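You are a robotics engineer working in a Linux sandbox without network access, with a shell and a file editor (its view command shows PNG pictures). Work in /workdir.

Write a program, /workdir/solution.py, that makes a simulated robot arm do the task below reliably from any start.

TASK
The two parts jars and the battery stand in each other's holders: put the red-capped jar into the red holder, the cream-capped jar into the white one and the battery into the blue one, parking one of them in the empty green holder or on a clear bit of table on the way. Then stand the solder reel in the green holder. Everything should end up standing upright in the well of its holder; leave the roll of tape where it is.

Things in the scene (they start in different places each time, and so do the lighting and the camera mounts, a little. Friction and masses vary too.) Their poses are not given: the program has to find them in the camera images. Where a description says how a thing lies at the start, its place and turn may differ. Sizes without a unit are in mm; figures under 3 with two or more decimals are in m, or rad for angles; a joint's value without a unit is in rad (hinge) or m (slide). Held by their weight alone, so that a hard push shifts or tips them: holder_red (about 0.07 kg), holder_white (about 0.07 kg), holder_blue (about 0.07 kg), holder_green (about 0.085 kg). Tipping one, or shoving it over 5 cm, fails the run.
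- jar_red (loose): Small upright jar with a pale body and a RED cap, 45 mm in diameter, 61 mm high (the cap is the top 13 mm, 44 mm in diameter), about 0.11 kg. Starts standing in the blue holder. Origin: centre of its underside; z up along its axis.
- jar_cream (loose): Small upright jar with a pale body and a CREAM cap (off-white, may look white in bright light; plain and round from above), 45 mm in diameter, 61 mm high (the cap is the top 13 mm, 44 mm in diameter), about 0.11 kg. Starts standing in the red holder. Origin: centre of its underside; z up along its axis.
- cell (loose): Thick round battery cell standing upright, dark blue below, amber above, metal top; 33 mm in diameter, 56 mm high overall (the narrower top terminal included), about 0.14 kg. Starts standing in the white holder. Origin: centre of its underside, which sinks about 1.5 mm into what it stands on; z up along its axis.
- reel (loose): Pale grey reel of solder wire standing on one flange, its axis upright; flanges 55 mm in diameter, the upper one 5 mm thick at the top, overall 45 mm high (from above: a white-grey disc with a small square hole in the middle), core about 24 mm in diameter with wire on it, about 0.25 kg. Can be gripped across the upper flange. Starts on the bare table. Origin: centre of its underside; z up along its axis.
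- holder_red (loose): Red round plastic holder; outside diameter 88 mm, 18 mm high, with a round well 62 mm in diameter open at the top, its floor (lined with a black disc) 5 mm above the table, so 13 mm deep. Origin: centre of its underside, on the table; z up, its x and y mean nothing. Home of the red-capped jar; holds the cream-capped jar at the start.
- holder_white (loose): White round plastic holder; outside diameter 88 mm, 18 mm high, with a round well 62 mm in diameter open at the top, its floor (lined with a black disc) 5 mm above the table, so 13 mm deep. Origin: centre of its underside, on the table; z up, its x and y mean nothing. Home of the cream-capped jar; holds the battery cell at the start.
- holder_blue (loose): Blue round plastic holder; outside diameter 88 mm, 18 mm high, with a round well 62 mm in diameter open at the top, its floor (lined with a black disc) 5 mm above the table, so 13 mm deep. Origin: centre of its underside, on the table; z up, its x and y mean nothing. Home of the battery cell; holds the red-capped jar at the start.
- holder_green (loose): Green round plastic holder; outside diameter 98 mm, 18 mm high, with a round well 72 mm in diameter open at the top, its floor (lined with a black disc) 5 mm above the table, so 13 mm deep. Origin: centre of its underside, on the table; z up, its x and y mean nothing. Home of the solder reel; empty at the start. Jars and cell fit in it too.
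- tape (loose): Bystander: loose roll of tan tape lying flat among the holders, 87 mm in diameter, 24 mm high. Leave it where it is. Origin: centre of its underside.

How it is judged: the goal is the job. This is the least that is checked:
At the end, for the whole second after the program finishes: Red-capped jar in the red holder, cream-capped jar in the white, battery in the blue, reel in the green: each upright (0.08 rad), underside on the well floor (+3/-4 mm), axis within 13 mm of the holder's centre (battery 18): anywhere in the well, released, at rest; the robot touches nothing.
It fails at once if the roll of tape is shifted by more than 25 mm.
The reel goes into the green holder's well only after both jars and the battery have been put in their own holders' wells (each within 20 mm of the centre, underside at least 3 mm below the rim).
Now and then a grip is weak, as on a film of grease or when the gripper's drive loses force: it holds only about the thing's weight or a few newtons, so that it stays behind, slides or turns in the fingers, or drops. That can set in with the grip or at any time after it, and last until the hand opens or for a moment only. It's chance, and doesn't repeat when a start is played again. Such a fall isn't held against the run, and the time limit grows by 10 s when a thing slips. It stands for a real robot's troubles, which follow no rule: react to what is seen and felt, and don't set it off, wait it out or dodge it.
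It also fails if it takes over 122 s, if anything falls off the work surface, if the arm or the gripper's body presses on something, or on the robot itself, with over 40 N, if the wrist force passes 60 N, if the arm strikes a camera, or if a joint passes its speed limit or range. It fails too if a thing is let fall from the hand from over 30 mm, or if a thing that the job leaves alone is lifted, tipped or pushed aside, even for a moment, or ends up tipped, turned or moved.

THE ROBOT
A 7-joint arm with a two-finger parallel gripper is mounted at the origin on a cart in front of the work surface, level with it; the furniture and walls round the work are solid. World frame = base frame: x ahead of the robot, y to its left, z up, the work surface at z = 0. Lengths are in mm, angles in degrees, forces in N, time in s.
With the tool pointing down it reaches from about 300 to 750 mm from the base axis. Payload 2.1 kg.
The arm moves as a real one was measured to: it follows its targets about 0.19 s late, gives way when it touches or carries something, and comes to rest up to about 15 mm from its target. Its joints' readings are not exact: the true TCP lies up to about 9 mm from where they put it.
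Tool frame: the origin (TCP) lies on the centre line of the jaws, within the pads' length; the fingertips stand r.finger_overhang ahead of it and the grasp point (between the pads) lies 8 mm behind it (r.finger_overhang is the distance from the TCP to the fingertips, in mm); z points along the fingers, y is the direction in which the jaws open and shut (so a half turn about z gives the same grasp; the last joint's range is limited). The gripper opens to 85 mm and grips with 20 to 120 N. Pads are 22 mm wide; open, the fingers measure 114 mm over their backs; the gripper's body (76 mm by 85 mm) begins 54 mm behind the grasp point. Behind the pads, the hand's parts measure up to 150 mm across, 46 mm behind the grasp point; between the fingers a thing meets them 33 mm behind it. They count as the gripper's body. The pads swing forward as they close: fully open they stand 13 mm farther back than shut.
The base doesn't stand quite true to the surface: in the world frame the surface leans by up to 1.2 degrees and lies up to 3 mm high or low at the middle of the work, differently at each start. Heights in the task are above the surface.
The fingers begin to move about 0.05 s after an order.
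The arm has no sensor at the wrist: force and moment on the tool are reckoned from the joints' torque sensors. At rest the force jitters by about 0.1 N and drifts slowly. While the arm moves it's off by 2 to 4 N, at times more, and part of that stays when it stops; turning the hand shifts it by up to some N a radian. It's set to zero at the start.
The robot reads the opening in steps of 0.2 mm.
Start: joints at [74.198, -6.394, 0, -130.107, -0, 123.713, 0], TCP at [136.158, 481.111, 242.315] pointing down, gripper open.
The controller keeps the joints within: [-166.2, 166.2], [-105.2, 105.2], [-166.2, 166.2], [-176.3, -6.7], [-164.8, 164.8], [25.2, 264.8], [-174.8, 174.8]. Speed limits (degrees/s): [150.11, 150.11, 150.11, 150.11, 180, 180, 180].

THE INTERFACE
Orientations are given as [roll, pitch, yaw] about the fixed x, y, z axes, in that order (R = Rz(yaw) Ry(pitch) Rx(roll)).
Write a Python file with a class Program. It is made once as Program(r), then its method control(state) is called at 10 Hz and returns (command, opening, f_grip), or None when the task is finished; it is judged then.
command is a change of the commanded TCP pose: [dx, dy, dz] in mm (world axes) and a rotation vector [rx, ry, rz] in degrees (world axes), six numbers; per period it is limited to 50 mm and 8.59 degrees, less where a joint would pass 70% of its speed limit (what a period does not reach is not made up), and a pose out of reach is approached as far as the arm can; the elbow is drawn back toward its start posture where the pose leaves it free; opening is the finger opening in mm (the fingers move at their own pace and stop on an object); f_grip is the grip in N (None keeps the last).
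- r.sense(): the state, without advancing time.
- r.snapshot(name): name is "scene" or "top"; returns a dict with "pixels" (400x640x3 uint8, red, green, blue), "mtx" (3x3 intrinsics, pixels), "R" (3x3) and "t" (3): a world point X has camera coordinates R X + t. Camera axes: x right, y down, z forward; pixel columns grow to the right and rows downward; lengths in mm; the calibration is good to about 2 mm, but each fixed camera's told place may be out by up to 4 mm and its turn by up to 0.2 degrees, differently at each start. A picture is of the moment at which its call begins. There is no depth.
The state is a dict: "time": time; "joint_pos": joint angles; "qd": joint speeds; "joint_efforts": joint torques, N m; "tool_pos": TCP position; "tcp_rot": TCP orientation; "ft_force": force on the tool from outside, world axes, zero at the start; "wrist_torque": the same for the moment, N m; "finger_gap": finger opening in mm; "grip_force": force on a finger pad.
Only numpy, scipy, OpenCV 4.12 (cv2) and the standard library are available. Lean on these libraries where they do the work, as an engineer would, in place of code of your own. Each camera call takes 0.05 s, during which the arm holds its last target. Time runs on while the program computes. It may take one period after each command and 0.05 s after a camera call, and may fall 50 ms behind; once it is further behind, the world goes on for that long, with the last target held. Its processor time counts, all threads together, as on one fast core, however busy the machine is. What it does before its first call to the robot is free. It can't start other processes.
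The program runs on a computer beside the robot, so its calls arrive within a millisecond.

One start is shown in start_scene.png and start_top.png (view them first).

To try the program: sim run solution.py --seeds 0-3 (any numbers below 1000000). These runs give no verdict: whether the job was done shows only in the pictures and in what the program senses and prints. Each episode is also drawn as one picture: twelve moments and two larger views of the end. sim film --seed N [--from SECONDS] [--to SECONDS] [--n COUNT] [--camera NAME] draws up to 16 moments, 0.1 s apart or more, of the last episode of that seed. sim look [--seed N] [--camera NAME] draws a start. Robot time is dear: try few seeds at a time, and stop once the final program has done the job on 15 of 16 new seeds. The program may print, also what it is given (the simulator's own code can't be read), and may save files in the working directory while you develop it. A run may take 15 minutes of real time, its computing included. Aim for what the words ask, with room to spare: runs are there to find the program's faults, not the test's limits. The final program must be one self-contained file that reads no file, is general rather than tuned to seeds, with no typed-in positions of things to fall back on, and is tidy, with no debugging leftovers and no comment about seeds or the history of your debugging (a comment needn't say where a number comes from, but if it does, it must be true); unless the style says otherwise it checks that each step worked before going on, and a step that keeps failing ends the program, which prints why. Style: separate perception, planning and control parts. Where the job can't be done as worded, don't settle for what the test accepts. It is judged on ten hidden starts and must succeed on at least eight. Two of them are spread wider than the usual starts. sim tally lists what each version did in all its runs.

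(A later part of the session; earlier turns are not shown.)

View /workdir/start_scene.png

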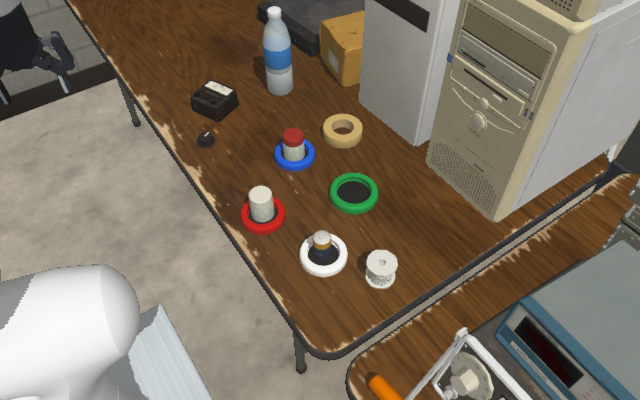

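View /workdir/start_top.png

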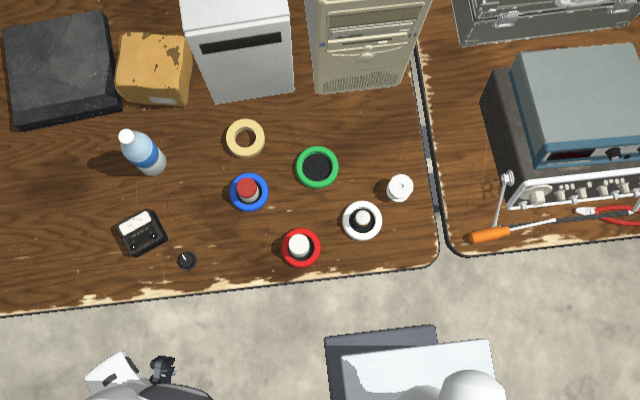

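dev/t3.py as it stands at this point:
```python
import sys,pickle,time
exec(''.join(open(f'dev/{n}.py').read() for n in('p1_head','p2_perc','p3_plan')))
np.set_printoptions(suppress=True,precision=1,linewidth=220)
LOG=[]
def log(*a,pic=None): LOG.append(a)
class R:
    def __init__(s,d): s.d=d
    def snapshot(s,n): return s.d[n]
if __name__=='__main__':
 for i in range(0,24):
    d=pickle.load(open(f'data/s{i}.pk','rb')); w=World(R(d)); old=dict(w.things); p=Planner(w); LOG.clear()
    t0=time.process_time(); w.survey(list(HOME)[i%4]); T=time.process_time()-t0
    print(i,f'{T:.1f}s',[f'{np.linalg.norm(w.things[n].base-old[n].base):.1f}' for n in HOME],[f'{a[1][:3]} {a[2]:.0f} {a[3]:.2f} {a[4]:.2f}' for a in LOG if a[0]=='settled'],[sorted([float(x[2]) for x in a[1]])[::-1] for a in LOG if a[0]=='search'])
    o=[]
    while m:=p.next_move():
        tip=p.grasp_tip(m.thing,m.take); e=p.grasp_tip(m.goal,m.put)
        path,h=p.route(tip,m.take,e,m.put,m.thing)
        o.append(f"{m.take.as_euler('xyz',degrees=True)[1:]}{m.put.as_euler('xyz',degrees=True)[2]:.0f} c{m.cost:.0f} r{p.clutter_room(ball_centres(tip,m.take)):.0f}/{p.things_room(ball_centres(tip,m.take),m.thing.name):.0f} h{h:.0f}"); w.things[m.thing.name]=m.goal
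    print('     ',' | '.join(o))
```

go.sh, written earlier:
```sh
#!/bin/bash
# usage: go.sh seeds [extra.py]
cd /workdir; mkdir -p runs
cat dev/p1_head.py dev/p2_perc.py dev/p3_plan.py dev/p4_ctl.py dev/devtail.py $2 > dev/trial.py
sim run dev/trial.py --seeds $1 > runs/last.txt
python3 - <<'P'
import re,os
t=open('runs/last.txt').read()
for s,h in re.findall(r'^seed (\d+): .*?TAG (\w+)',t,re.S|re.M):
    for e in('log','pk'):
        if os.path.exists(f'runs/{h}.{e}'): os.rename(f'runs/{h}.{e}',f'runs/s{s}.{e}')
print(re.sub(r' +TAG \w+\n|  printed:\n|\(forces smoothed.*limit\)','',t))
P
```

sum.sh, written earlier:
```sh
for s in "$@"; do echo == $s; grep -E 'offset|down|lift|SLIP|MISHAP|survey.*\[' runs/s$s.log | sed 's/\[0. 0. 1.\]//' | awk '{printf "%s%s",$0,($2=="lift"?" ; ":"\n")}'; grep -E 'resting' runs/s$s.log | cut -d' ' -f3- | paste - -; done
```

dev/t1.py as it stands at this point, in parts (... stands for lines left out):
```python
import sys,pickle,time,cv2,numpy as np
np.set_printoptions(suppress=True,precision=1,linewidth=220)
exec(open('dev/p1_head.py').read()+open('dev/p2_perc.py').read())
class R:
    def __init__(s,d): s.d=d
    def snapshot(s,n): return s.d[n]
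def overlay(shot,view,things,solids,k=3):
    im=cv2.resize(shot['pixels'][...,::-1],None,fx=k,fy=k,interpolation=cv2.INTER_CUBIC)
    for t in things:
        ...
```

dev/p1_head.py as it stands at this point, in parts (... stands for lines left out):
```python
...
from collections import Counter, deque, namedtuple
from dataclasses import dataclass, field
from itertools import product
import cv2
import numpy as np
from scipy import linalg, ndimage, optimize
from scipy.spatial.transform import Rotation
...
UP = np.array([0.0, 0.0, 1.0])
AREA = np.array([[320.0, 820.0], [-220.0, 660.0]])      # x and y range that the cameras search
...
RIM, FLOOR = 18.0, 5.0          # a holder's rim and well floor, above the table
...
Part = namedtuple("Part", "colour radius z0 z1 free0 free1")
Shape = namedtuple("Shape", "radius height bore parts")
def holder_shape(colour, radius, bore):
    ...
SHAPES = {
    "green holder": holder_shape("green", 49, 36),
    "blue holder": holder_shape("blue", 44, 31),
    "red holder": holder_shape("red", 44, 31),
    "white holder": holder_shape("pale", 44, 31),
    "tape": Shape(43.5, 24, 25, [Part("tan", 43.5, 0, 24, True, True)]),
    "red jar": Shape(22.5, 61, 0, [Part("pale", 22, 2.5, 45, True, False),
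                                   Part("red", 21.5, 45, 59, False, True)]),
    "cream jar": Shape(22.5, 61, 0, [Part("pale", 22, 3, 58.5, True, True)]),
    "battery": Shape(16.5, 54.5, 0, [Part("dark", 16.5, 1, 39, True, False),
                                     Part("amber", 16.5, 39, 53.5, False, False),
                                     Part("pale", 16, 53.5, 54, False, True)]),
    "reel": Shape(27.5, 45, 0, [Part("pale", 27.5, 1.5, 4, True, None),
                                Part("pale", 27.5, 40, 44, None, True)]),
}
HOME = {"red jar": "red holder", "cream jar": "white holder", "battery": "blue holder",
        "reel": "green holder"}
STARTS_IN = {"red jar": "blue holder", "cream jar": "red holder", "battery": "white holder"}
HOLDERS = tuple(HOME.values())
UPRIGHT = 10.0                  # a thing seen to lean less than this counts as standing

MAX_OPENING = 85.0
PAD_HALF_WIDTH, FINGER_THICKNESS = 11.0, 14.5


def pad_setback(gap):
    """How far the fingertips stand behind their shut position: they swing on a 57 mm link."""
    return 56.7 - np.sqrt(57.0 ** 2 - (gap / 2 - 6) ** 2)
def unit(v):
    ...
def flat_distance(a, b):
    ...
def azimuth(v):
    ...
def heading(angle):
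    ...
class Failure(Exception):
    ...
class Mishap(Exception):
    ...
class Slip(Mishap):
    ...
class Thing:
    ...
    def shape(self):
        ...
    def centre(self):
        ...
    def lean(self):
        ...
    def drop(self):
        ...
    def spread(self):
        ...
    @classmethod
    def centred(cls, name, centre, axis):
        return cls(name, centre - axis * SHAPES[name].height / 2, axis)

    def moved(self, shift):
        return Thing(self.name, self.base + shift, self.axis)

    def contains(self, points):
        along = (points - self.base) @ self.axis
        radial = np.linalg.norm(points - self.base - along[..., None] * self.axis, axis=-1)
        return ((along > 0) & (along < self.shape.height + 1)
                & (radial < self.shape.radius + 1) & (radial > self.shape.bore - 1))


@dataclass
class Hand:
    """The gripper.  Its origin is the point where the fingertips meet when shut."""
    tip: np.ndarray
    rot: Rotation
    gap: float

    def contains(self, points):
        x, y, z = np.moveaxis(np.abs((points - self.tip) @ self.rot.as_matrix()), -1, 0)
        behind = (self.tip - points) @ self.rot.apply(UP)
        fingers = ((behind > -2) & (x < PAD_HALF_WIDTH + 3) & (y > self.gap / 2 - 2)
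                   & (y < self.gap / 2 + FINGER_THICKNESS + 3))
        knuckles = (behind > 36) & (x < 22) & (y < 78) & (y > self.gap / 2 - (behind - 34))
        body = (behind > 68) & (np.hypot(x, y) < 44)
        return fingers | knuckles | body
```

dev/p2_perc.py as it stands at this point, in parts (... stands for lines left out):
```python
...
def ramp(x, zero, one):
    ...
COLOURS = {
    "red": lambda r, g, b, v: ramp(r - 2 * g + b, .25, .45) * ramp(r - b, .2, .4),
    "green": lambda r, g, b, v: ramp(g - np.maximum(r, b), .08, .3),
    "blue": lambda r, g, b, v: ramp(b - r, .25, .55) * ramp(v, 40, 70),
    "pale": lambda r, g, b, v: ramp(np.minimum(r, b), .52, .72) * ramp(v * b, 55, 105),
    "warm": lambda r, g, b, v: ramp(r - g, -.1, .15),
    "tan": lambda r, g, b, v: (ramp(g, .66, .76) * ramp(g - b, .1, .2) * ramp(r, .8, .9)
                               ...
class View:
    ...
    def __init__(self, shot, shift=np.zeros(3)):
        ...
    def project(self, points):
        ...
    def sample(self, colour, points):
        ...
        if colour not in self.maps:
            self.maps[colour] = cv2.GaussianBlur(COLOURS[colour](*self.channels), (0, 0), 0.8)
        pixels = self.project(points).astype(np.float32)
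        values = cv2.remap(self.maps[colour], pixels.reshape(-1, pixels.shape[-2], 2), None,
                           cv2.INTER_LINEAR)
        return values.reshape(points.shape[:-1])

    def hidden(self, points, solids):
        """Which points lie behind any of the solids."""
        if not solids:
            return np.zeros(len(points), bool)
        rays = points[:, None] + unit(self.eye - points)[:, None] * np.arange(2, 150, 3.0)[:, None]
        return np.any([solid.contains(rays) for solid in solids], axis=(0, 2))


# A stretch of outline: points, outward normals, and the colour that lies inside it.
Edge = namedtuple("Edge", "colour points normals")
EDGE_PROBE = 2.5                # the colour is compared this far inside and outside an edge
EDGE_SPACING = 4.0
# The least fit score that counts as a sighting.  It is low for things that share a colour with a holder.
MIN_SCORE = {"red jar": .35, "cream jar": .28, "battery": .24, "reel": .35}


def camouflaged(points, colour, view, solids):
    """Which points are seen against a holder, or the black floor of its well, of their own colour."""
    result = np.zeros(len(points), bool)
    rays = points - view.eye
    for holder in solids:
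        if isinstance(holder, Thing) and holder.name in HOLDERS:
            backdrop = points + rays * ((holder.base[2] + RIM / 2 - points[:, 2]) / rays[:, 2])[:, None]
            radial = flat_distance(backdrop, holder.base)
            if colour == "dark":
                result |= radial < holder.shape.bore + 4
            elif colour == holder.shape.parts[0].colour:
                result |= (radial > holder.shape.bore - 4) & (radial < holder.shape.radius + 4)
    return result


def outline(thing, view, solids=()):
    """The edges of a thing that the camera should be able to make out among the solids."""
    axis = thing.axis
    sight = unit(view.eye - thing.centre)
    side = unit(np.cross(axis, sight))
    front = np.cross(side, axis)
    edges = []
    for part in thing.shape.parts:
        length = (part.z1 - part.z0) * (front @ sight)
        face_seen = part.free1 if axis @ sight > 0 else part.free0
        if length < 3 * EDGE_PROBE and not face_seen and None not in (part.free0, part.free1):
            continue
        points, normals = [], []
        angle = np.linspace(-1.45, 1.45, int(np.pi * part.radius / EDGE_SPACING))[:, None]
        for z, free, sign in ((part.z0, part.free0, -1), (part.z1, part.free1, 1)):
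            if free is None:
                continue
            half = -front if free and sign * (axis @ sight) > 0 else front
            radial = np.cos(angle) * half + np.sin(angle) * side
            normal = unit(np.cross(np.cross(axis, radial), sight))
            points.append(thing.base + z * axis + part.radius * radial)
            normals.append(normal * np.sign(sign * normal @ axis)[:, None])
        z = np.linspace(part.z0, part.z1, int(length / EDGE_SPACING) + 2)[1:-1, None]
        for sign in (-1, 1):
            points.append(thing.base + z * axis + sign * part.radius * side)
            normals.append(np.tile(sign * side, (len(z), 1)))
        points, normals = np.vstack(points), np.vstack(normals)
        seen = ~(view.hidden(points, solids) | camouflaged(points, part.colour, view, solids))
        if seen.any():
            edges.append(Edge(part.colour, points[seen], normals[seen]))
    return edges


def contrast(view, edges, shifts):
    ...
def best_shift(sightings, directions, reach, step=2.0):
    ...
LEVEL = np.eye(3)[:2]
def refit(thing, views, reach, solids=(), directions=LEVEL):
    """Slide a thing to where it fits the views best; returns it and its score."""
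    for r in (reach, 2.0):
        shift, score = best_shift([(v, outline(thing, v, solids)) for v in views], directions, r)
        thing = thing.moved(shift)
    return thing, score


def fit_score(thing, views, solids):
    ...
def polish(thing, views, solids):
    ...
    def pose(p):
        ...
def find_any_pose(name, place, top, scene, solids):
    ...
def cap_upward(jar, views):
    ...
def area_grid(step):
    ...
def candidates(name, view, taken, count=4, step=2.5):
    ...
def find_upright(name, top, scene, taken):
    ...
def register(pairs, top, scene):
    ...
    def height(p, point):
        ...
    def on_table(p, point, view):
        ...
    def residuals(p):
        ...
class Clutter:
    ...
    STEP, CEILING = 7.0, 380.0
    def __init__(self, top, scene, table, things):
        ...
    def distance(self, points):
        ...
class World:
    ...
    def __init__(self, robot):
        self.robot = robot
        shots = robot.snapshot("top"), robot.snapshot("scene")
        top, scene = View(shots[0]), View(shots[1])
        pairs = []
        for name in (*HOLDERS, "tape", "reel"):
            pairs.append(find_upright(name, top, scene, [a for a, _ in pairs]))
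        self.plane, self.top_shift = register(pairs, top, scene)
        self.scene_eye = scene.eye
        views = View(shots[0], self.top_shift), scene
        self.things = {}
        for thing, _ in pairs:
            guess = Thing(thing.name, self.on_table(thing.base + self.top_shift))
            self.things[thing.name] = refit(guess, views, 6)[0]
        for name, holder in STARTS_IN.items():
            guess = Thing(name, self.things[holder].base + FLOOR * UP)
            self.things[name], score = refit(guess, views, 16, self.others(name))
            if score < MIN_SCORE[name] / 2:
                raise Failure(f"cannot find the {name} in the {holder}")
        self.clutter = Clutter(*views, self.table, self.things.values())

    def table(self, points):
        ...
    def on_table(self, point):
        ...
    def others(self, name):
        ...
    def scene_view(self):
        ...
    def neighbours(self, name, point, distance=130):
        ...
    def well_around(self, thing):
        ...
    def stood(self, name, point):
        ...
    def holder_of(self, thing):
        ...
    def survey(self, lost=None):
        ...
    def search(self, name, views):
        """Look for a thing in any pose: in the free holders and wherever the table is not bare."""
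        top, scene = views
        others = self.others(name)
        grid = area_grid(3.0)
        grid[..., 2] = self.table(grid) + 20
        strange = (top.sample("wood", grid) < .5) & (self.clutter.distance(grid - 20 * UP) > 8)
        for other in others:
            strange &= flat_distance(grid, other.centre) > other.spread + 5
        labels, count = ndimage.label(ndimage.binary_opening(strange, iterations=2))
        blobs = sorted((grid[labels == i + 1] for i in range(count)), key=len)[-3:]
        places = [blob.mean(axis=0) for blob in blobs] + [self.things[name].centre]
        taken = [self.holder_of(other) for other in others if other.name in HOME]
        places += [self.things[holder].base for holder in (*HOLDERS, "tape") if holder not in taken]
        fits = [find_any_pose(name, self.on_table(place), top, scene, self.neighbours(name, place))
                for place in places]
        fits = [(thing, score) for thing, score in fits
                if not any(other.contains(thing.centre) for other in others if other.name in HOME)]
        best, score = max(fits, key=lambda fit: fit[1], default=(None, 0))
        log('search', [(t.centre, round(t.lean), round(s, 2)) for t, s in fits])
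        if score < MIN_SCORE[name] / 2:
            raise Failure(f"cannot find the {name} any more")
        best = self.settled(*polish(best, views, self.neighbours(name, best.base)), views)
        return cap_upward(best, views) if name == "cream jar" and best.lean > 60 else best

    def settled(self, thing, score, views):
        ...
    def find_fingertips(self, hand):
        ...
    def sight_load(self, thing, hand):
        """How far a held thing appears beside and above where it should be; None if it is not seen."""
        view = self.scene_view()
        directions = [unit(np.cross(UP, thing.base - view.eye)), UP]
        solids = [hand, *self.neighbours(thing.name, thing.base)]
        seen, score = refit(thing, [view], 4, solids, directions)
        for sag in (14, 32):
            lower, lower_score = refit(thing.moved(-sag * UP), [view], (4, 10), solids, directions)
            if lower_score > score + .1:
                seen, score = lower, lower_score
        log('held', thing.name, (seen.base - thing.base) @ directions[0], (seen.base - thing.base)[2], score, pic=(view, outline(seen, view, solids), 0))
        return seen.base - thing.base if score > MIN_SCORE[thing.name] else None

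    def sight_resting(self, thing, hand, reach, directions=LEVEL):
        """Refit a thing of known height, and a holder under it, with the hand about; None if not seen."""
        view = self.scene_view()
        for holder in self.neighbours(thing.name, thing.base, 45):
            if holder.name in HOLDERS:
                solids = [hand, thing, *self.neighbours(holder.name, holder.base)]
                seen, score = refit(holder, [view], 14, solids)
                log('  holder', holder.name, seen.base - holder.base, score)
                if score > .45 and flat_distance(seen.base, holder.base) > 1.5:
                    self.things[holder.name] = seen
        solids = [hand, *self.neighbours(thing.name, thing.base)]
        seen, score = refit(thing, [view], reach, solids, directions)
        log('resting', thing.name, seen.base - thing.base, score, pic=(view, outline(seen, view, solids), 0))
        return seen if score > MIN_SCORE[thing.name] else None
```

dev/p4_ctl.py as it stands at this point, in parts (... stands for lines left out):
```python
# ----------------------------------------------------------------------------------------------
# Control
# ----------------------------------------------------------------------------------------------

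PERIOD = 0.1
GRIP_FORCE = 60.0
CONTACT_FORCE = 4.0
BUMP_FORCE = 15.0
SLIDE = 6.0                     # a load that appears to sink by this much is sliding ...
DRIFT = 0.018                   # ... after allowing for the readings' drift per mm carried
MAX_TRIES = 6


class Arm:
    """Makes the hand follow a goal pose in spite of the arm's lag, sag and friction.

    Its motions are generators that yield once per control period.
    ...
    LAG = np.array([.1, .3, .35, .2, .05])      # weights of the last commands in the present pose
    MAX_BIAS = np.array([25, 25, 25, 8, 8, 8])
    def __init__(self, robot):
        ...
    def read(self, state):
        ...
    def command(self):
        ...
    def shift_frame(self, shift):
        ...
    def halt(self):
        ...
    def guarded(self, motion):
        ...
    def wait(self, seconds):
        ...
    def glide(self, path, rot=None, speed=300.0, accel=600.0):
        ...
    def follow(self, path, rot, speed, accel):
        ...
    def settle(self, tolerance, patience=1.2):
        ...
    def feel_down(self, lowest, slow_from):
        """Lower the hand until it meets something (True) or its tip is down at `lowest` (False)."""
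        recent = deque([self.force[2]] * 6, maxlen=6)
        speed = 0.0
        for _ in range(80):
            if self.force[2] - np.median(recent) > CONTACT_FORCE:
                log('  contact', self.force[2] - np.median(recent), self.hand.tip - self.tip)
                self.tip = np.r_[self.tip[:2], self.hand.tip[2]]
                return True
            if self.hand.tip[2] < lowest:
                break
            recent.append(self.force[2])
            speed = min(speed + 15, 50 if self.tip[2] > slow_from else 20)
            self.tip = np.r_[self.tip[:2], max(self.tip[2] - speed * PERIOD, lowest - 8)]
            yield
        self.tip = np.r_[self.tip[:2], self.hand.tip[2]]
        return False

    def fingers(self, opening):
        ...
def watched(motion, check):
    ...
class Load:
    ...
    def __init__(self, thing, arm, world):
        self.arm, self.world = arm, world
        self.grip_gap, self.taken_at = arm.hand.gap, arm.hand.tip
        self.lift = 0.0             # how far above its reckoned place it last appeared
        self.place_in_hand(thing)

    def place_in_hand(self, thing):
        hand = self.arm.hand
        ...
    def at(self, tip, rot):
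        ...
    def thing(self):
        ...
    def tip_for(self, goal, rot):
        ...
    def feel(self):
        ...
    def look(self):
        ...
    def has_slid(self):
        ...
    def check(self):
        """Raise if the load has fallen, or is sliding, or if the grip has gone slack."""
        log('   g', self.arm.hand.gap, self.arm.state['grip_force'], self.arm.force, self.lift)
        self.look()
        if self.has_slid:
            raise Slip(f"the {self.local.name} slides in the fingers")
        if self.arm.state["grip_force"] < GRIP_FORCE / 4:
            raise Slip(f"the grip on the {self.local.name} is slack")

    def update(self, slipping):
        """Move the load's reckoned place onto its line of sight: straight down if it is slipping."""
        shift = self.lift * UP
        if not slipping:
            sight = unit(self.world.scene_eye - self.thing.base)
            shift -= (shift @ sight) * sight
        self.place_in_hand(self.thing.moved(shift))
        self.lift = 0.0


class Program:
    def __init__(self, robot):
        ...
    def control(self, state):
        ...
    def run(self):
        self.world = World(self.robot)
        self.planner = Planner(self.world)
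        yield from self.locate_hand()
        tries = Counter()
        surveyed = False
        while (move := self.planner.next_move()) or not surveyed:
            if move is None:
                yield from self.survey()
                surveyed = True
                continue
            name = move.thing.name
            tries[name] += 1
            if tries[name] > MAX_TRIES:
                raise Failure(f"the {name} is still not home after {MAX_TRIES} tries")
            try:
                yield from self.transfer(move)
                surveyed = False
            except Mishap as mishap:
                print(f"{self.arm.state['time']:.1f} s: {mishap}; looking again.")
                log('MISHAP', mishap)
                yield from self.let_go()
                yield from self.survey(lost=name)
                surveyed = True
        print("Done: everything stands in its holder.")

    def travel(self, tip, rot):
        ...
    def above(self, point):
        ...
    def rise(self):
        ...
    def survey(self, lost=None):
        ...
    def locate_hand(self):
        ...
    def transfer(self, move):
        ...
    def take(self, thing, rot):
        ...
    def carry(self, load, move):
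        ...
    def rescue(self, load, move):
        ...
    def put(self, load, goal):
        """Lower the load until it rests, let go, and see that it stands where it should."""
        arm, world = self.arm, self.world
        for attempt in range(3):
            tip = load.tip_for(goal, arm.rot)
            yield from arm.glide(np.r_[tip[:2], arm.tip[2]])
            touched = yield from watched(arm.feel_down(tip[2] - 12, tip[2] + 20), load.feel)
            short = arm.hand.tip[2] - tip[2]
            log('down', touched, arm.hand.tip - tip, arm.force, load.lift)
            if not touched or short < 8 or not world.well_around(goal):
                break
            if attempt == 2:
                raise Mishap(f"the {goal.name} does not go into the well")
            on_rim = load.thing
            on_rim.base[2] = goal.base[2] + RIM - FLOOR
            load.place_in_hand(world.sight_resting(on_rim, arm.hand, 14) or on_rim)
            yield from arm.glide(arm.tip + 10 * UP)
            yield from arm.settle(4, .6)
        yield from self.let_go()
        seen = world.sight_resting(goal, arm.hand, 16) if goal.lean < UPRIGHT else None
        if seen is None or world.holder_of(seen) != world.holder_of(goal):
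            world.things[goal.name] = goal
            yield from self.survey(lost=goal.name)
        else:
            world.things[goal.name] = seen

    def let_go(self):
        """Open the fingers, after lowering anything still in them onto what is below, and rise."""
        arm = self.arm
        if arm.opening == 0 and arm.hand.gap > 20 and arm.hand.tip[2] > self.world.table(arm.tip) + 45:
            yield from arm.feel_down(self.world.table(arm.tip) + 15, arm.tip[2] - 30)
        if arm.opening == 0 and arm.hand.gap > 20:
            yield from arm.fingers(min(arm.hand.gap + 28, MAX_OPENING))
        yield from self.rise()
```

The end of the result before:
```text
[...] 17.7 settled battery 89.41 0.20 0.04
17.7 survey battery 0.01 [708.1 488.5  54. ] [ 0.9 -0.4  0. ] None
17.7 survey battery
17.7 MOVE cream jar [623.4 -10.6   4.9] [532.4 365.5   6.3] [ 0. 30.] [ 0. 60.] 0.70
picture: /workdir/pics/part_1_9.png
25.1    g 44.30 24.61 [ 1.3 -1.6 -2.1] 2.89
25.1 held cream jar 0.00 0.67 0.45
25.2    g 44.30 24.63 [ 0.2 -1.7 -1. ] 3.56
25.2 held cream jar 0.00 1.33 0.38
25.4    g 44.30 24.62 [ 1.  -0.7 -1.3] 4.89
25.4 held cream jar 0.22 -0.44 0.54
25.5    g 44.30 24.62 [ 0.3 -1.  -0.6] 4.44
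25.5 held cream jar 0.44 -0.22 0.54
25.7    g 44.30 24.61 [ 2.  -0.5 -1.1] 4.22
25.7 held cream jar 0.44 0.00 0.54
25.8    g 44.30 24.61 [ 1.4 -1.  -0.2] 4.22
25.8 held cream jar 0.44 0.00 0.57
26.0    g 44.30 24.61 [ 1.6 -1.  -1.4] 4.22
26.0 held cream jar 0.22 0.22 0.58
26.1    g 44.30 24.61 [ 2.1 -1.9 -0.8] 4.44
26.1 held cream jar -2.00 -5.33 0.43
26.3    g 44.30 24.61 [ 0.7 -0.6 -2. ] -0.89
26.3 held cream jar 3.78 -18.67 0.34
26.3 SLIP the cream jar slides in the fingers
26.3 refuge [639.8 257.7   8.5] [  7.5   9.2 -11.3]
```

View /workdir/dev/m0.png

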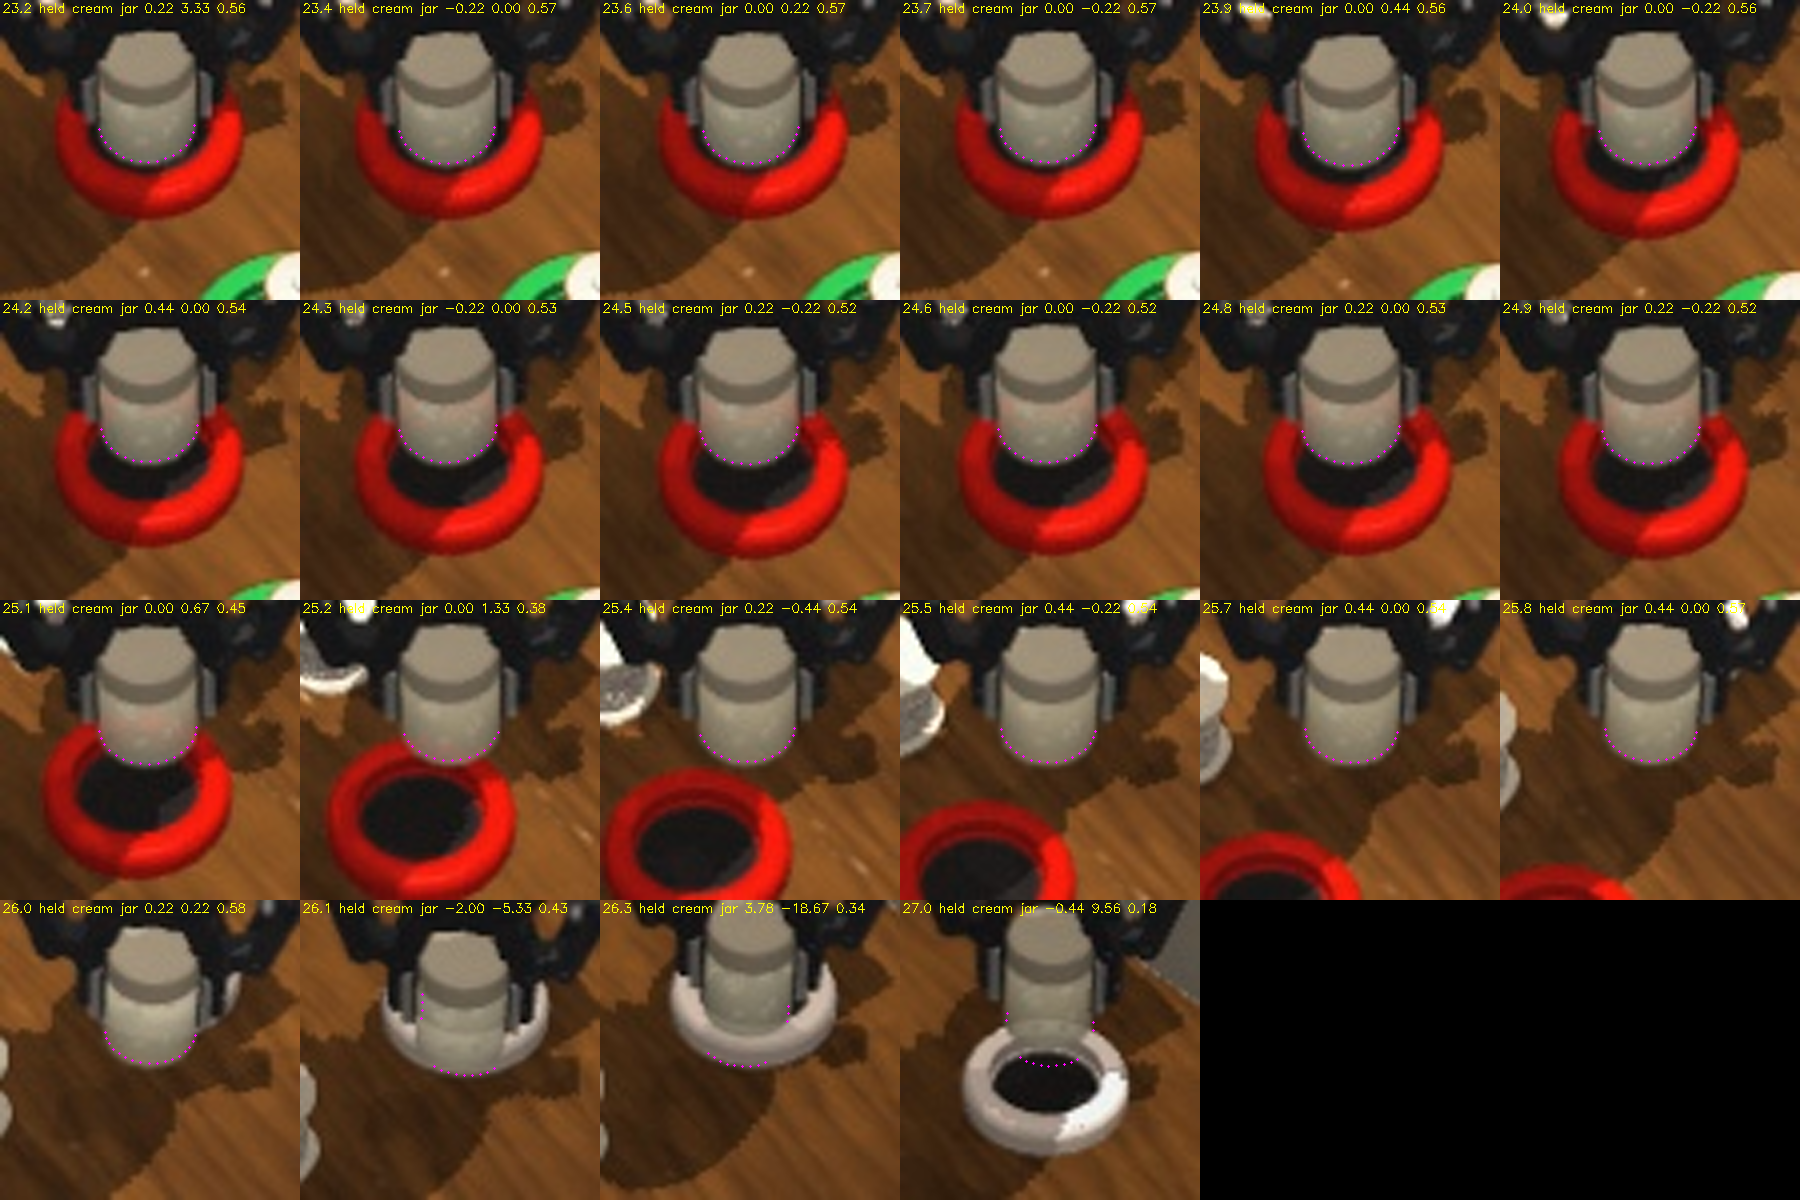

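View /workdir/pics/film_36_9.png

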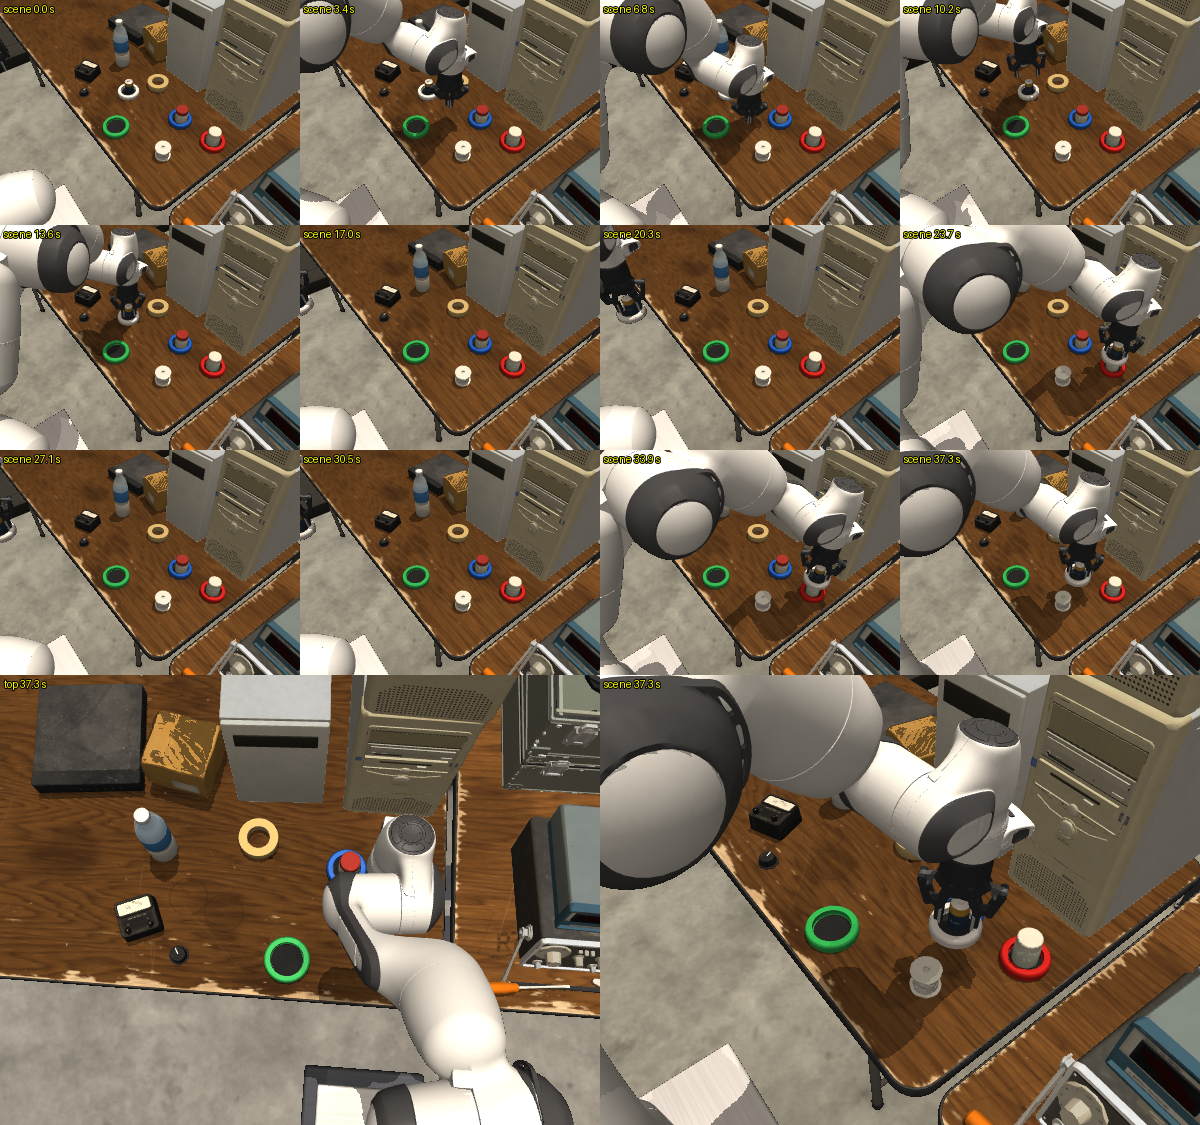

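```bash
cd /workdir; python3 - <<'E'
s=open('dev/p1_head.py').read()
s=s.replace('''    def contains(self, points):
        along = (points - self.base) @ self.axis
        radial = np.linalg.norm(points - self.base - along[..., None] * self.axis, axis=-1)
        return ((along > 0) & (along < self.shape.height + 1)
                & (radial < self.shape.radius + 1) & (radial > self.shape.bore - 1))
''','''    def within(self, points, z0, z1, inner, outer):
        """Which points lie in a ring about its axis."""
        along = (points - self.base) @ self.axis
        radial = np.linalg.norm(points - self.base - along[..., None] * self.axis, axis=-1)
        return (along > z0) & (along < z1) & (radial > inner) & (radial < outer)

    def contains(self, points):
        return self.within(points, 0, self.shape.height + 1, self.shape.bore - 1, self.shape.radius + 1)

    def shows(self, colour, points, margin=3.5):
        """Which points lie in or close to a part of it that has the colour."""
        result = np.zeros(points.shape[:-1], bool)
        if colour == "dark" and self.name in HOLDERS:
            result |= self.within(points, 0, RIM, -1, self.shape.bore + margin)
        for part in self.shape.parts:
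            if part.colour == colour:
                result |= self.within(points, part.z0 - margin, part.z1 + margin,
                                      self.shape.bore - margin, part.radius + margin)
        return result
''')
open('dev/p1_head.py','w').write(s)
s=open('dev/p2_perc.py').read()
a=s.index('def camouflaged(');b=s.index('def outline(')
s=s[:a]+s[b:]
a=s.index('    def hidden(');b=s.index('# A stretch of outline')
s=s[:a]+'''    def discernible(self, points, colour, solids):
        """Which points of an edge are neither behind a solid nor seen against one of the same colour."""
        result = np.ones(len(points), bool)
        if solids:
            rays = unit(self.eye - points)[:, None] * np.arange(2, 150, 3.5)[:, None]
            for solid in solids:
                result &= ~solid.contains(points[:, None] + rays).any(axis=1)
                if isinstance(solid, Thing):
                    result &= ~solid.shows(colour, points[:, None] - rays).any(axis=1)
        return result


'''+s[b:]
s=s.replace("~(view.hidden(points, solids) | camouflaged(points, part.colour, view, solids))","view.discernible(points, part.colour, solids)")
s=s.replace("self.neighbours(thing.name, thing.base)]\n        seen, score = refit(thing, [view], 4","self.neighbours(thing.name, thing.base, 180)]\n        seen, score = refit(thing, [view], 4")
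s=s.replace("if lower_score > score + .1:","if lower_score > max(score + .15, .35):")
s=s.replace('''    for r in (reach, 2.0):
        shift, score = best_shift([(v, outline(thing, v, solids)) for v in views], directions, r)
''','''    for r in (reach, 1.0):
        shift, score = best_shift([(v, outline(thing, v, solids)) for v in views], directions, r, min(np.max(r), 2))
''')
s=s.replace('''        if score < MIN_SCORE[name] / 2:
            raise Failure(f"cannot find the {name} any more")
        best = self.settled(*polish(best, views, self.neighbours(name, best.base)), views)
''','''        if best is not None:
            best, score = polish(best, views, self.neighbours(name, best.base))
        if score < MIN_SCORE[name]:
            raise Failure(f"cannot find the {name} any more")
        best = self.settled(best, score, views)
''')
s=s.replace("        for other in others:\n            strange","        strange &= flat_distance(grid, np.zeros(3)) < MAX_REACH\n        for other in others:\n            strange")
open('dev/p2_perc.py','w').write(s)
s=open('dev/p1_head.py').read()
s=s.replace("MAX_OPENING = 85.0","MAX_REACH = 820.0               # from the base's axis, with the hand tilted outward\nMAX_OPENING = 85.0")
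open('dev/p1_head.py','w').write(s)

s=open('dev/p4_ctl.py').read()
s=s.replace("GRIP_FORCE / 4:","SLACK_FORCE:").replace("CONTACT_FORCE = 4.0","SLACK_FORCE = 35.0              # a pad force below this means that the grip has failed\nCONTACT_FORCE = 4.0")
s=s.replace("MAX_TRIES = 6","OVERTRAVEL = 6.0                # how far below the expected contact a load is still lowered\nMAX_TRIES = 6")
s=s.replace('''        self.place_in_hand(thing)

''','''        self.place_in_hand(thing)
        self.sunk = 0.0             # how far it is reckoned to have slid down

''',1)
s=s.replace('''        if not slipping:
            sight''','''        if slipping:
            self.sunk -= self.lift
        else:
            sight''')
s=s.replace('''            touched = yield from watched(arm.feel_down(tip[2] - 12, tip[2] + 20), load.feel)
''','''            lowest = tip[2] - max(load.sunk, 0) - OVERTRAVEL
            touched = yield from watched(arm.feel_down(lowest, tip[2] + 20), load.feel)
''')
s=s.replace('''        yield from self.let_go()
        seen = world''','''        yield from self.let_go(close_to_rim=not touched)
        seen = world''')
a=s.index('    def let_go(')
s=s[:a]+'''    def let_go(self, close_to_rim=True):
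        """Open the fingers and rise.  Close to a rim they open only a little, so as not to catch on it."""
        arm = self.arm
        if arm.opening == 0 and arm.hand.gap > EMPTY_GAP:
            yield from arm.fingers(min(arm.hand.gap + (8 if close_to_rim else 28), MAX_OPENING))
            if close_to_rim:
                yield from arm.glide(arm.tip + 8 * UP)
                yield from arm.fingers(min(arm.opening + 20, MAX_OPENING))
        yield from self.rise()

    def recover(self, name):
        """After a mishap, lower whatever is still in the fingers, let go, and look for it."""
        arm = self.arm
        if arm.opening == 0 and arm.hand.gap > EMPTY_GAP:
            yield from arm.feel_down(self.world.table(arm.tip) + RIM + 4, arm.tip[2] - 30)
        yield from self.let_go()
        yield from self.survey(lost=name)
'''
s=s.replace('''                yield from self.let_go()
                yield from self.survey(lost=name)
''','''                yield from self.recover(name)
''')
s=s.replace("OVERTRAVEL =","EMPTY_GAP = 20.0                # fingers that close further than this hold nothing\nOVERTRAVEL =")
s=s.replace("self.tip[2] - speed * PERIOD, lowest - 8)]","self.tip[2] - speed * PERIOD, lowest - 3)]")
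s=s.replace("            if self.hand.tip[2] < lowest:","            if self.hand.tip[2] < lowest + 1:")
open('dev/p4_ctl.py','w').write(s)
E
export OMP_NUM_THREADS=1 OPENBLAS_NUM_THREADS=1; python3 dev/t3.py | grep -v '|' | cut -c1-200 & dev/go.sh 11-16; wait;  bash dev/sum.sh 11 12 13 14 15 16
```

```text
0 1.7s ['0.2', '0.1', '0.1', '0.1'] ['cre 1 0.81 0.80', 'bat 1 0.62 0.62', 'ree 1 0.80 0.80', 'red 1 0.68 0.67'] [[0.67, 0.67, 0.11, 0.09, 0.08, 0.05, 0.01]]
1 1.6s ['0.1', '0.1', '0.1', '0.2'] ['red 1 0.65 0.65', 'bat 1 0.60 0.59', 'ree 0 0.82 0.82', 'cre 0 0.78 0.78'] [[0.78, 0.78, 0.17, 0.09, 0.09, 0.03, 0.0]]
2 1.6s ['0.1', '0.1', '0.1', '0.1'] ['red 1 0.66 0.65', 'cre 3 0.72 0.71', 'ree 1 0.82 0.82', 'bat 2 0.65 0.61'] [[0.61, 0.61, 0.14, 0.07, 0.04]]
3 1.4s ['0.2', '0.1', '0.1', '0.1'] ['red 2 0.65 0.64', 'cre 1 0.72 0.71', 'bat 2 0.60 0.59', 'ree 1 0.79 0.79'] [[0.79, 0.79, 0.22, 0.15, 0.14, 0.03]]
4 1.9s ['0.2', '0.1', '0.1', '0.2'] ['cre 1 0.74 0.73', 'bat 2 0.61 0.60', 'ree 0 0.79 0.79', 'red 6 0.67 0.64'] [[0.64, 0.64, 0.16, 0.1, 0.1, 0.08, 0.0]]
5 1.4s ['0.1', '0.2', '0.2', '0.1'] ['red 0 0.65 0.65', 'bat 1 0.55 0.55', 'ree 1 0.80 0.80', 'cre 1 0.74 0.74'] [[0.74, 0.74, 0.19, 0.19, 0.15, 0.11, 0.01]]
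6 2.1s ['0.2', '0.2', '0.1', '0.1'] ['red 1 0.67 0.67', 'cre 0 0.75 0.74', 'ree 1 0.78 0.77', 'bat 0 0.60 0.58'] [[0.6, 0.6, 0.14, 0.13, 0.1, 0.1, 0.04]]
7 1.2s ['0.1', '0.1', '0.2', '0.2'] ['red 2 0.74 0.73', 'cre 0 0.73 0.72', 'bat 2 0.55 0.55', 'ree 1 0.83 0.83'] [[0.83, 0.83, 0.26, 0.18, 0.09, 0.0]]
8 1.9s ['0.1', '0.2', '0.0', '0.2'] ['cre 0 0.70 0.70', 'bat 1 0.66 0.66', 'ree 1 0.77 0.77', 'red 1 0.67 0.67'] [[0.67, 0.67, 0.15, 0.13, 0.11, 0.06, 0.0]]
9 1.3s ['0.1', '0.1', '0.1', '0.1'] ['red 1 0.61 0.61', 'bat 3 0.57 0.56', 'ree 1 0.83 0.82', 'cre 1 0.66 0.66'] [[0.66, 0.66, 0.14, 0.12, 0.12, 0.1, 0.01]]
10 1.9s ['0.3', '0.1', '0.1', '0.2'] ['red 2 0.66 0.65', 'cre 1 0.74 0.73', 'ree 0 0.82 0.82', 'bat 2 0.55 0.55'] [[0.55, 0.55, 0.2, 0.14, 0.14, 0.05, 0.05]]
11 1.3s ['0.0', '0.2', '0.1', '0.2'] ['red 1 0.67 0.67', 'cre 0 0.72 0.72', 'bat 3 0.66 0.65', 'ree 0 0.82 0.81'] [[0.81, 0.81, 0.22, 0.16, 0.08, 0.0]]
12 2.0s ['0.2', '0.1', '0.2', '0.1'] ['cre 2 0.70 0.69', 'bat 1 0.67 0.66', 'ree 1 0.81 0.81', 'red 2 0.63 0.61'] [[0.61, 0.61, 0.16, 0.1, 0.07, 0.07, 0.0]]
13 1.3s ['0.1', '0.3', '0.0', '0.1'] ['red 1 0.67 0.66', 'bat 1 0.58 0.57', 'ree 2 0.79 0.79', 'cre 2 0.78 0.76'] [[0.77, 0.77, 0.21, 0.13, 0.08, 0.08, 0.03]]
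14 2.0s ['0.1', '0.2', '0.1', '0.1'] ['red 3 0.67 0.66', 'cre 1 0.78 0.77', 'ree 1 0.82 0.82', 'bat 0 0.61 0.58'] [[0.58, 0.58, 0.31, 0.15, 0.11, 0.08, 0.01]]
15 1.2s ['0.2', '0.2', '0.1', '0.2'] ['red 0 0.64 0.63', 'cre 0 0.75 0.74', 'bat 1 0.58 0.57', 'ree 1 0.83 0.83'] [[0.83, 0.83, 0.28, 0.2, 0.15, 0.04]]
16 1.9s ['0.1', '0.0', '0.0', '0.2'] ['cre 1 0.70 0.69', 'bat 1 0.64 0.58', 'ree 1 0.79 0.78', 'red 2 0.73 0.63'] [[0.63, 0.63, 0.11, 0.11, 0.07, 0.06, 0.0]]
17 1.4s ['0.2', '0.1', '0.2', '0.1'] ['red 1 0.63 0.63', 'bat 5 0.65 0.63', 'ree 2 0.80 0.80', 'cre 2 0.67 0.67'] [[0.67, 0.67, 0.15, 0.09, 0.08, 0.04, 0.0]]
18 2.0s ['0.0', '0.2', '0.0', '0.1'] ['red 1 0.68 0.68', 'cre 1 0.78 0.78', 'ree 1 0.83 0.83', 'bat 0 0.62 0.61'] [[0.61, 0.61, 0.16, 0.12, 0.11, 0.08, 0.06]]
19 1.4s ['0.0', '0.1', '0.0', '0.1'] ['red 3 0.72 0.65', 'cre 1 0.72 0.71', 'bat 2 0.55 0.53', 'ree 1 0.81 0.81'] [[0.81, 0.81, 0.22, 0.12, 0.07, 0.02]]
20 2.0s ['0.1', '0.2', '0.0', '0.2'] ['cre 2 0.81 0.79', 'bat 2 0.61 0.60', 'ree 2 0.84 0.82', 'red 3 0.70 0.67'] [[0.67, 0.67, 0.12, 0.07, 0.05, 0.03, 0.0]]
21 1.6s ['0.2', '0.3', '0.1', '0.1'] ['red 2 0.71 0.60', 'bat 4 0.57 0.56', 'ree 2 0.78 0.77', 'cre 1 0.69 0.68'] [[0.68, 0.68, 0.18, 0.16, 0.11, 0.09, 0.02]]
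22 1.9s ['0.1', '0.1', '0.1', '0.3'] ['red 1 0.65 0.65', 'cre 1 0.76 0.76', 'ree 1 0.79 0.79', 'bat 1 0.61 0.60'] [[0.6, 0.6, 0.32, 0.21, 0.12, 0.11, 0.04]]
23 1.1s ['0.1', '0.1', '0.1', '0.0'] ['red 2 0.75 0.75', 'cre 1 0.77 0.76', 'bat 1 0.66 0.65', 'ree 1 0.77 0.77'] [[0.77, 0.77, 0.3, 0.18, 0.04, 0.0]]
seed 11: ran (75.73 s, 0.88 s of it while the program computed)
  peaks : {'wrist_N': 13.19, 'joint_speed': 0.28}
    Done: everything stands in its holder.
seed 12: ran (71.58 s, 1.07 s of it while the program computed)
  peaks : {'wrist_N': 8.23, 'joint_speed': 0.36}
    Done: everything stands in its holder.
seed 13: ran (84.58 s, 0.93 s of it while the program computed)
  peaks : {'wrist_N': 8.49, 'joint_speed': 0.32}
    23.4 s: the grip on the cream jar is slack; putting it down.
    43.4 s: the grip on the red jar is slack; putting it down.
    Done: everything stands in its holder.
seed 14: ran (73.57 s, 0.97 s of it while the program computed)
  peaks : {'wrist_N': 9.09, 'joint_speed': 0.34}
    Done: everything stands in its holder.
seed 15: ran (69.28 s, 0.78 s of it while the program computed)
  peaks : {'wrist_N': 8.14, 'joint_speed': 0.39}
    Done: everything stands in its holder.
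seed 16: ran (76.48 s, 2.08 s of it while the program computed)
  peaks : {'wrist_N': 8.41, 'joint_speed': 0.25}
    Done: everything stands in its holder.
seed 11 drawn, picture: /workdir/pics/film_42_11.png
seed 12 drawn, picture: /workdir/pics/film_42_12.png
seed 13 drawn, picture: /workdir/pics/film_42_13.png
seed 14 drawn, picture: /workdir/pics/film_42_14.png
seed 15 drawn, picture: /workdir/pics/film_42_15.png
seed 16 drawn, picture: /workdir/pics/film_42_16.png
6 run

== 11
5.3 offset [432.  276.   -1.6] [-8.4  3.1  3.1]
13.1 lift 1.56 ; 14.7 down True [0.9 0.1 1.6] [-2.  -1.4  8.8] 0.00
24.2 lift -0.67 ; 26.1 down True [ 1.   1.1 -2.4] [-2.9 -1.5  6.4] 0.00
37.3 lift -1.33 ; 38.4 down True [-4.4 -2.4  9.3] [-1.9 -0.1  4.6] 0.00
40.6 down True [-4.4 -1.9 12. ] [0.3 0.2 3.6] 0.00
43.2 down True [-2.8 -0.9  3. ] [-3.  -2.5  7.8] 0.00
55.0 lift 1.67 ; 56.9 down True [0.4 0.1 0.8] [-3.5 -0.9  5.4] 0.00
68.0 lift -2.22 ; 70.0 down True [ 0.9  1.4 -0.2] [-1.2 -2.1  3.4] 0.00
73.9 survey red jar 0.60 [540.2 260.5   3.6]  red holder
73.9 survey cream jar 0.58 [393.8 374.6   2.5]  white holder
73.9 survey battery 0.72 [639.2  44.7   5.5]  blue holder
73.9 survey reel 0.77 [522.5 447.2   1.9]  green holder
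battery [ 0.3 -0.2  0. ] 0.37	battery [1.4 2.6 0. ] 0.64
cream jar [-1.2  0.8  0. ] 0.56	cream jar [1.3 1.2 0. ] 0.46
red jar [-0.4  1.5  0. ] 0.59	red jar [-1.3 -2.6  0. ] 0.63
red jar [-0.9 -0.6  0. ] 0.63	red jar [0.2 2.4 0. ] 0.61
battery [-2.4  0.9  0. ] 0.33	battery [3.  3.1 0. ] 0.67
reel [ 1.3 -1.1  0. ] 0.80	reel [0.8 1.1 0. ] 0.75
== 12
6.6 offset [608.  220.    1.3] [-1.3  6.9  0. ]
16.1 lift 1.00 ; 17.8 down True [ 1.3  0.  -0.5] [-6.5  1.1 13.3] 0.00
27.5 lift 7.89 ; 29.6 down True [1.9 0.6 0.1] [-3.7  1.7  4.8] 0.00
40.4 lift 4.11 ; 42.3 down True [1.3 0.4 0.1] [-3.9  0.7  5.4] 0.00
52.5 lift -1.89 ; 54.3 down True [ 0.5 -0.2  0.2] [-4.2 -1.6  7.1] 0.00
63.8 lift 3.56 ; 65.6 down True [0.3 0.6 0.3] [-2.9  0.3  4.3] 0.00
69.6 survey red jar 0.54 [518.3 283.4   3.6]  red holder
69.6 survey cream jar 0.54 [504.5   9.6   6.9]  white holder
69.6 survey battery 0.70 [518.5 441.8   1.4]  blue holder
69.6 survey reel 0.80 [546.1 128.4   6.2]  green holder
battery [ 1.2 -1.4  0. ] 0.32	battery [ 1.1 -0.1  0. ] 0.68
cream jar [ 1.6 -1.1  0. ] 0.14	cream jar [3. 0. 0.] 0.49
red jar [-0.7  0.5  0. ] 0.45	red jar [1.4 0.1 0. ] 0.59
battery [ 1.2 -1.2  0. ] 0.80	battery [0.3 0.3 0. ] 0.63
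reel [ 1.7 -1.   0. ] 0.78	reel [0.8 0.3 0. ] 0.82
== 13
6.2 offset [480.  204.    0.2] [-2.9  8.2  0.3]
14.7 lift 2.78 ; 16.4 down True [0.4 0.6 0.5] [-0.5 -0.2  6.2] 0.00
23.4 SLIP the grip on the cream jar is slack
26.0 down False [ 1.3  0.3 -5.3] [-0.1  2.6  6.2] 0.00
35.8 lift 0.89 ; 37.9 down True [ 1.8  0.7 -1.8] [-1.1  0.2  3.9] 0.00
43.4 SLIP the grip on the red jar is slack
44.7 down False [-1.1 -0.4 -5.2] [1.7 0.7 0.9] 0.00
53.1 lift -2.00 ; 54.9 down True [ 1.6 -0.2  0.8] [-0.8  0.5  3.4] 0.00
65.1 lift 1.44 ; 67.0 down True [1.3 0.6 1.2] [-0.6  0.9  4.5] 0.00
77.2 lift -0.56 ; 79.1 down True [ 2.5  1.5 -0.5] [-1.6 -0.3  4.6] 0.00
82.8 survey red jar 0.69 [430.8  74.6   4.3]  red holder
82.8 survey cream jar 0.43 [415.5 308.6   6.4]  white holder
82.8 survey battery 0.71 [568.5 141.2   4.2]  blue holder
82.8 survey reel 0.74 [552.4 298.9   5.7]  green holder
battery [-0.6  0.3  0. ] 0.57	battery [1.3 1.4 0. ] 0.63
cream jar [ 1.7 -1.2  0. ] 0.30	cream jar [ 4.  -0.6  0. ] 0.60
cream jar [ 1.5 -1.   0. ] 0.37	cream jar [2.9 0.2 0. ] 0.46
red jar [-0.3  0.2  0. ] 0.75	red jar [-1.  -0.6  0. ] 0.74
red jar [-0.3  0.3  0. ] 0.75	red jar [3.1 0.1 0. ] 0.66
battery [-0.8  0.6  0. ] 0.78	battery [2.6 1.6 0. ] 0.60
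reel [ 0.2 -0.5  0. ] 0.56	reel [2.7 0.7 0. ] 0.77
== 14
6.8 offset [608. 124.   1.] [-1.6 11.6  0.6]
15.8 lift 1.56 ; 17.6 down True [1.6 0.2 0.5] [-1.7  0.7  3.4] 0.00
27.8 lift -0.33 ; 29.6 down True [ 1.9 -0.4  0.5] [-1.1  0.3  4.1] 0.00
40.1 lift 4.89 ; 41.9 down True [-0.4 -0.1  1.9] [-2.9 -1.2  7.6] 0.00
54.0 lift 2.67 ; 56.3 down True [ 0.8  0.9 -1.5] [-2.4 -0.6  5.8] 0.00
65.9 lift -0.56 ; 67.7 down True [ 0.7 -0.9 -0.2] [-2.1  0.4  5.1] 0.00
71.7 survey red jar 0.64 [591.  234.6   5.6]  red holder
71.7 survey cream jar 0.66 [499.8 120.    5.3]  white holder
71.7 survey battery 0.71 [586.  411.    5.2]  blue holder
71.7 survey reel 0.84 [435.8  -1.5   5.2]  green holder
battery [ 1.4 -1.2  0. ] 0.35	battery [2. 0. 0.] 0.59
cream jar [-1.1  0.9  0. ] 0.19	cream jar [3.2 1.1 0. ] 0.63
red jar [-1.1  0.8  0. ] 0.41	red jar [1.7 1.2 0. ] 0.70
battery [-8.2  8.3  0. ] 0.00	battery [-0.6 -0.1  0. ] 0.58
reel [ 1.5 -1.3  0. ] 0.75	reel [ 0.7 -1.3  0. ] 0.80
== 15
6.0 offset [480. 372.   1.] [-2.7  6.   1.9]
15.8 lift -0.22 ; 17.4 down True [ 0.2  0.1 -0.3] [-8.2 -4.8 22.2] 0.00
26.2 lift 1.11 ; 28.3 down True [ 1.7 -0.3 -0.3] [-0.8 -1.3  6. ] 0.00
38.3 lift 2.11 ; 40.2 down True [1.3 0.2 0.2] [-0.6 -1.2  5.5] 0.00
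49.5 lift 0.33 ; 51.3 down True [1.  0.9 0.3] [-0.8 -1.5  4.5] 0.00
61.7 lift -0.56 ; 63.7 down True [ 2.   0.5 -0.7] [-0.3 -0.2  2.9] 0.00
67.4 survey red jar 0.60 [579.7 129.6   2.5]  red holder
67.4 survey cream jar 0.46 [646.3 243.5   4.5]  white holder
67.4 survey battery 0.70 [578.4 409.5   7. ]  blue holder
67.4 survey reel 0.77 [490.4 260.9   4.3]  green holder
battery [ 1.1 -1.3  0. ] 0.50	battery [ 1.1 -0.4  0. ] 0.70
cream jar [ 0.7 -0.7  0. ] 0.35	cream jar [1.6 0.8 0. ] 0.40
red jar [-1.   0.6  0. ] 0.63	red jar [1.7 0.2 0. ] 0.67
battery [ 1.4 -1.   0. ] 0.80	battery [1.1 1.3 0. ] 0.63
reel [ 1.8 -1.5  0. ] 0.84	reel [ 2.1 -0.1  0. ] 0.81
== 16
6.3 offset [520.  116.    1.1] [ 2.  10.2 -1.6]
16.2 lift 2.33 ; 17.9 down True [0.4 0.5 2.1] [-6.3  0.4 11. ] 0.00
27.9 lift 0.67 ; 29.9 down True [ 1.8  1.2 -1.8] [-2.8 -0.8  4.4] 0.00
33.9 survey red jar 0.63 [434.3  49.5   6.6]  blue holder
33.9 survey battery 0.73 [632.4 119.6   5.7]  green holder
33.9 survey reel 0.78 [434.5 333.3   0.9]  None
33.9 survey cream jar 0.47 [586.8 278.9   5.4]  white holder
43.7 lift 5.11 ; 45.6 down True [0.9 0.4 0.4] [-2.7 -0.4  4.7] 0.00
55.6 lift -3.00 ; 57.4 down True [ 0.5 -0.1 -0.9] [-4.2 -0.2  5.4] 0.00
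68.5 lift 3.78 ; 70.5 down True [1.6 0.3 3.4] [-4.4 -0.5  4. ] 0.00
74.6 survey red jar 0.57 [578.2   6.9   6.1]  red holder
74.6 survey cream jar 0.47 [586.7 278.9   5.4]  white holder
74.6 survey battery 0.74 [438.5  49.7   6.5]  blue holder
74.6 survey reel 0.78 [634.  119.2   5.6]  green holder
battery [-2.1  1.5  0. ] 0.54	battery [2.2 1.9 0. ] 0.49
cream jar [ 0.3 -0.5  0. ] 0.35	cream jar [2.6 3.2 0. ] 0.17
red jar [ 0.6 -0.5  0. ] 0.56	red jar [1.4 0.9 0. ] 0.60
battery [ 0.4 -0.9  0. ] 0.64	battery [2.4 1.  0. ] 0.52
reel [-0.9  0.4  0. ] 0.67	reel [3.  1.2 0. ] 0.53
```

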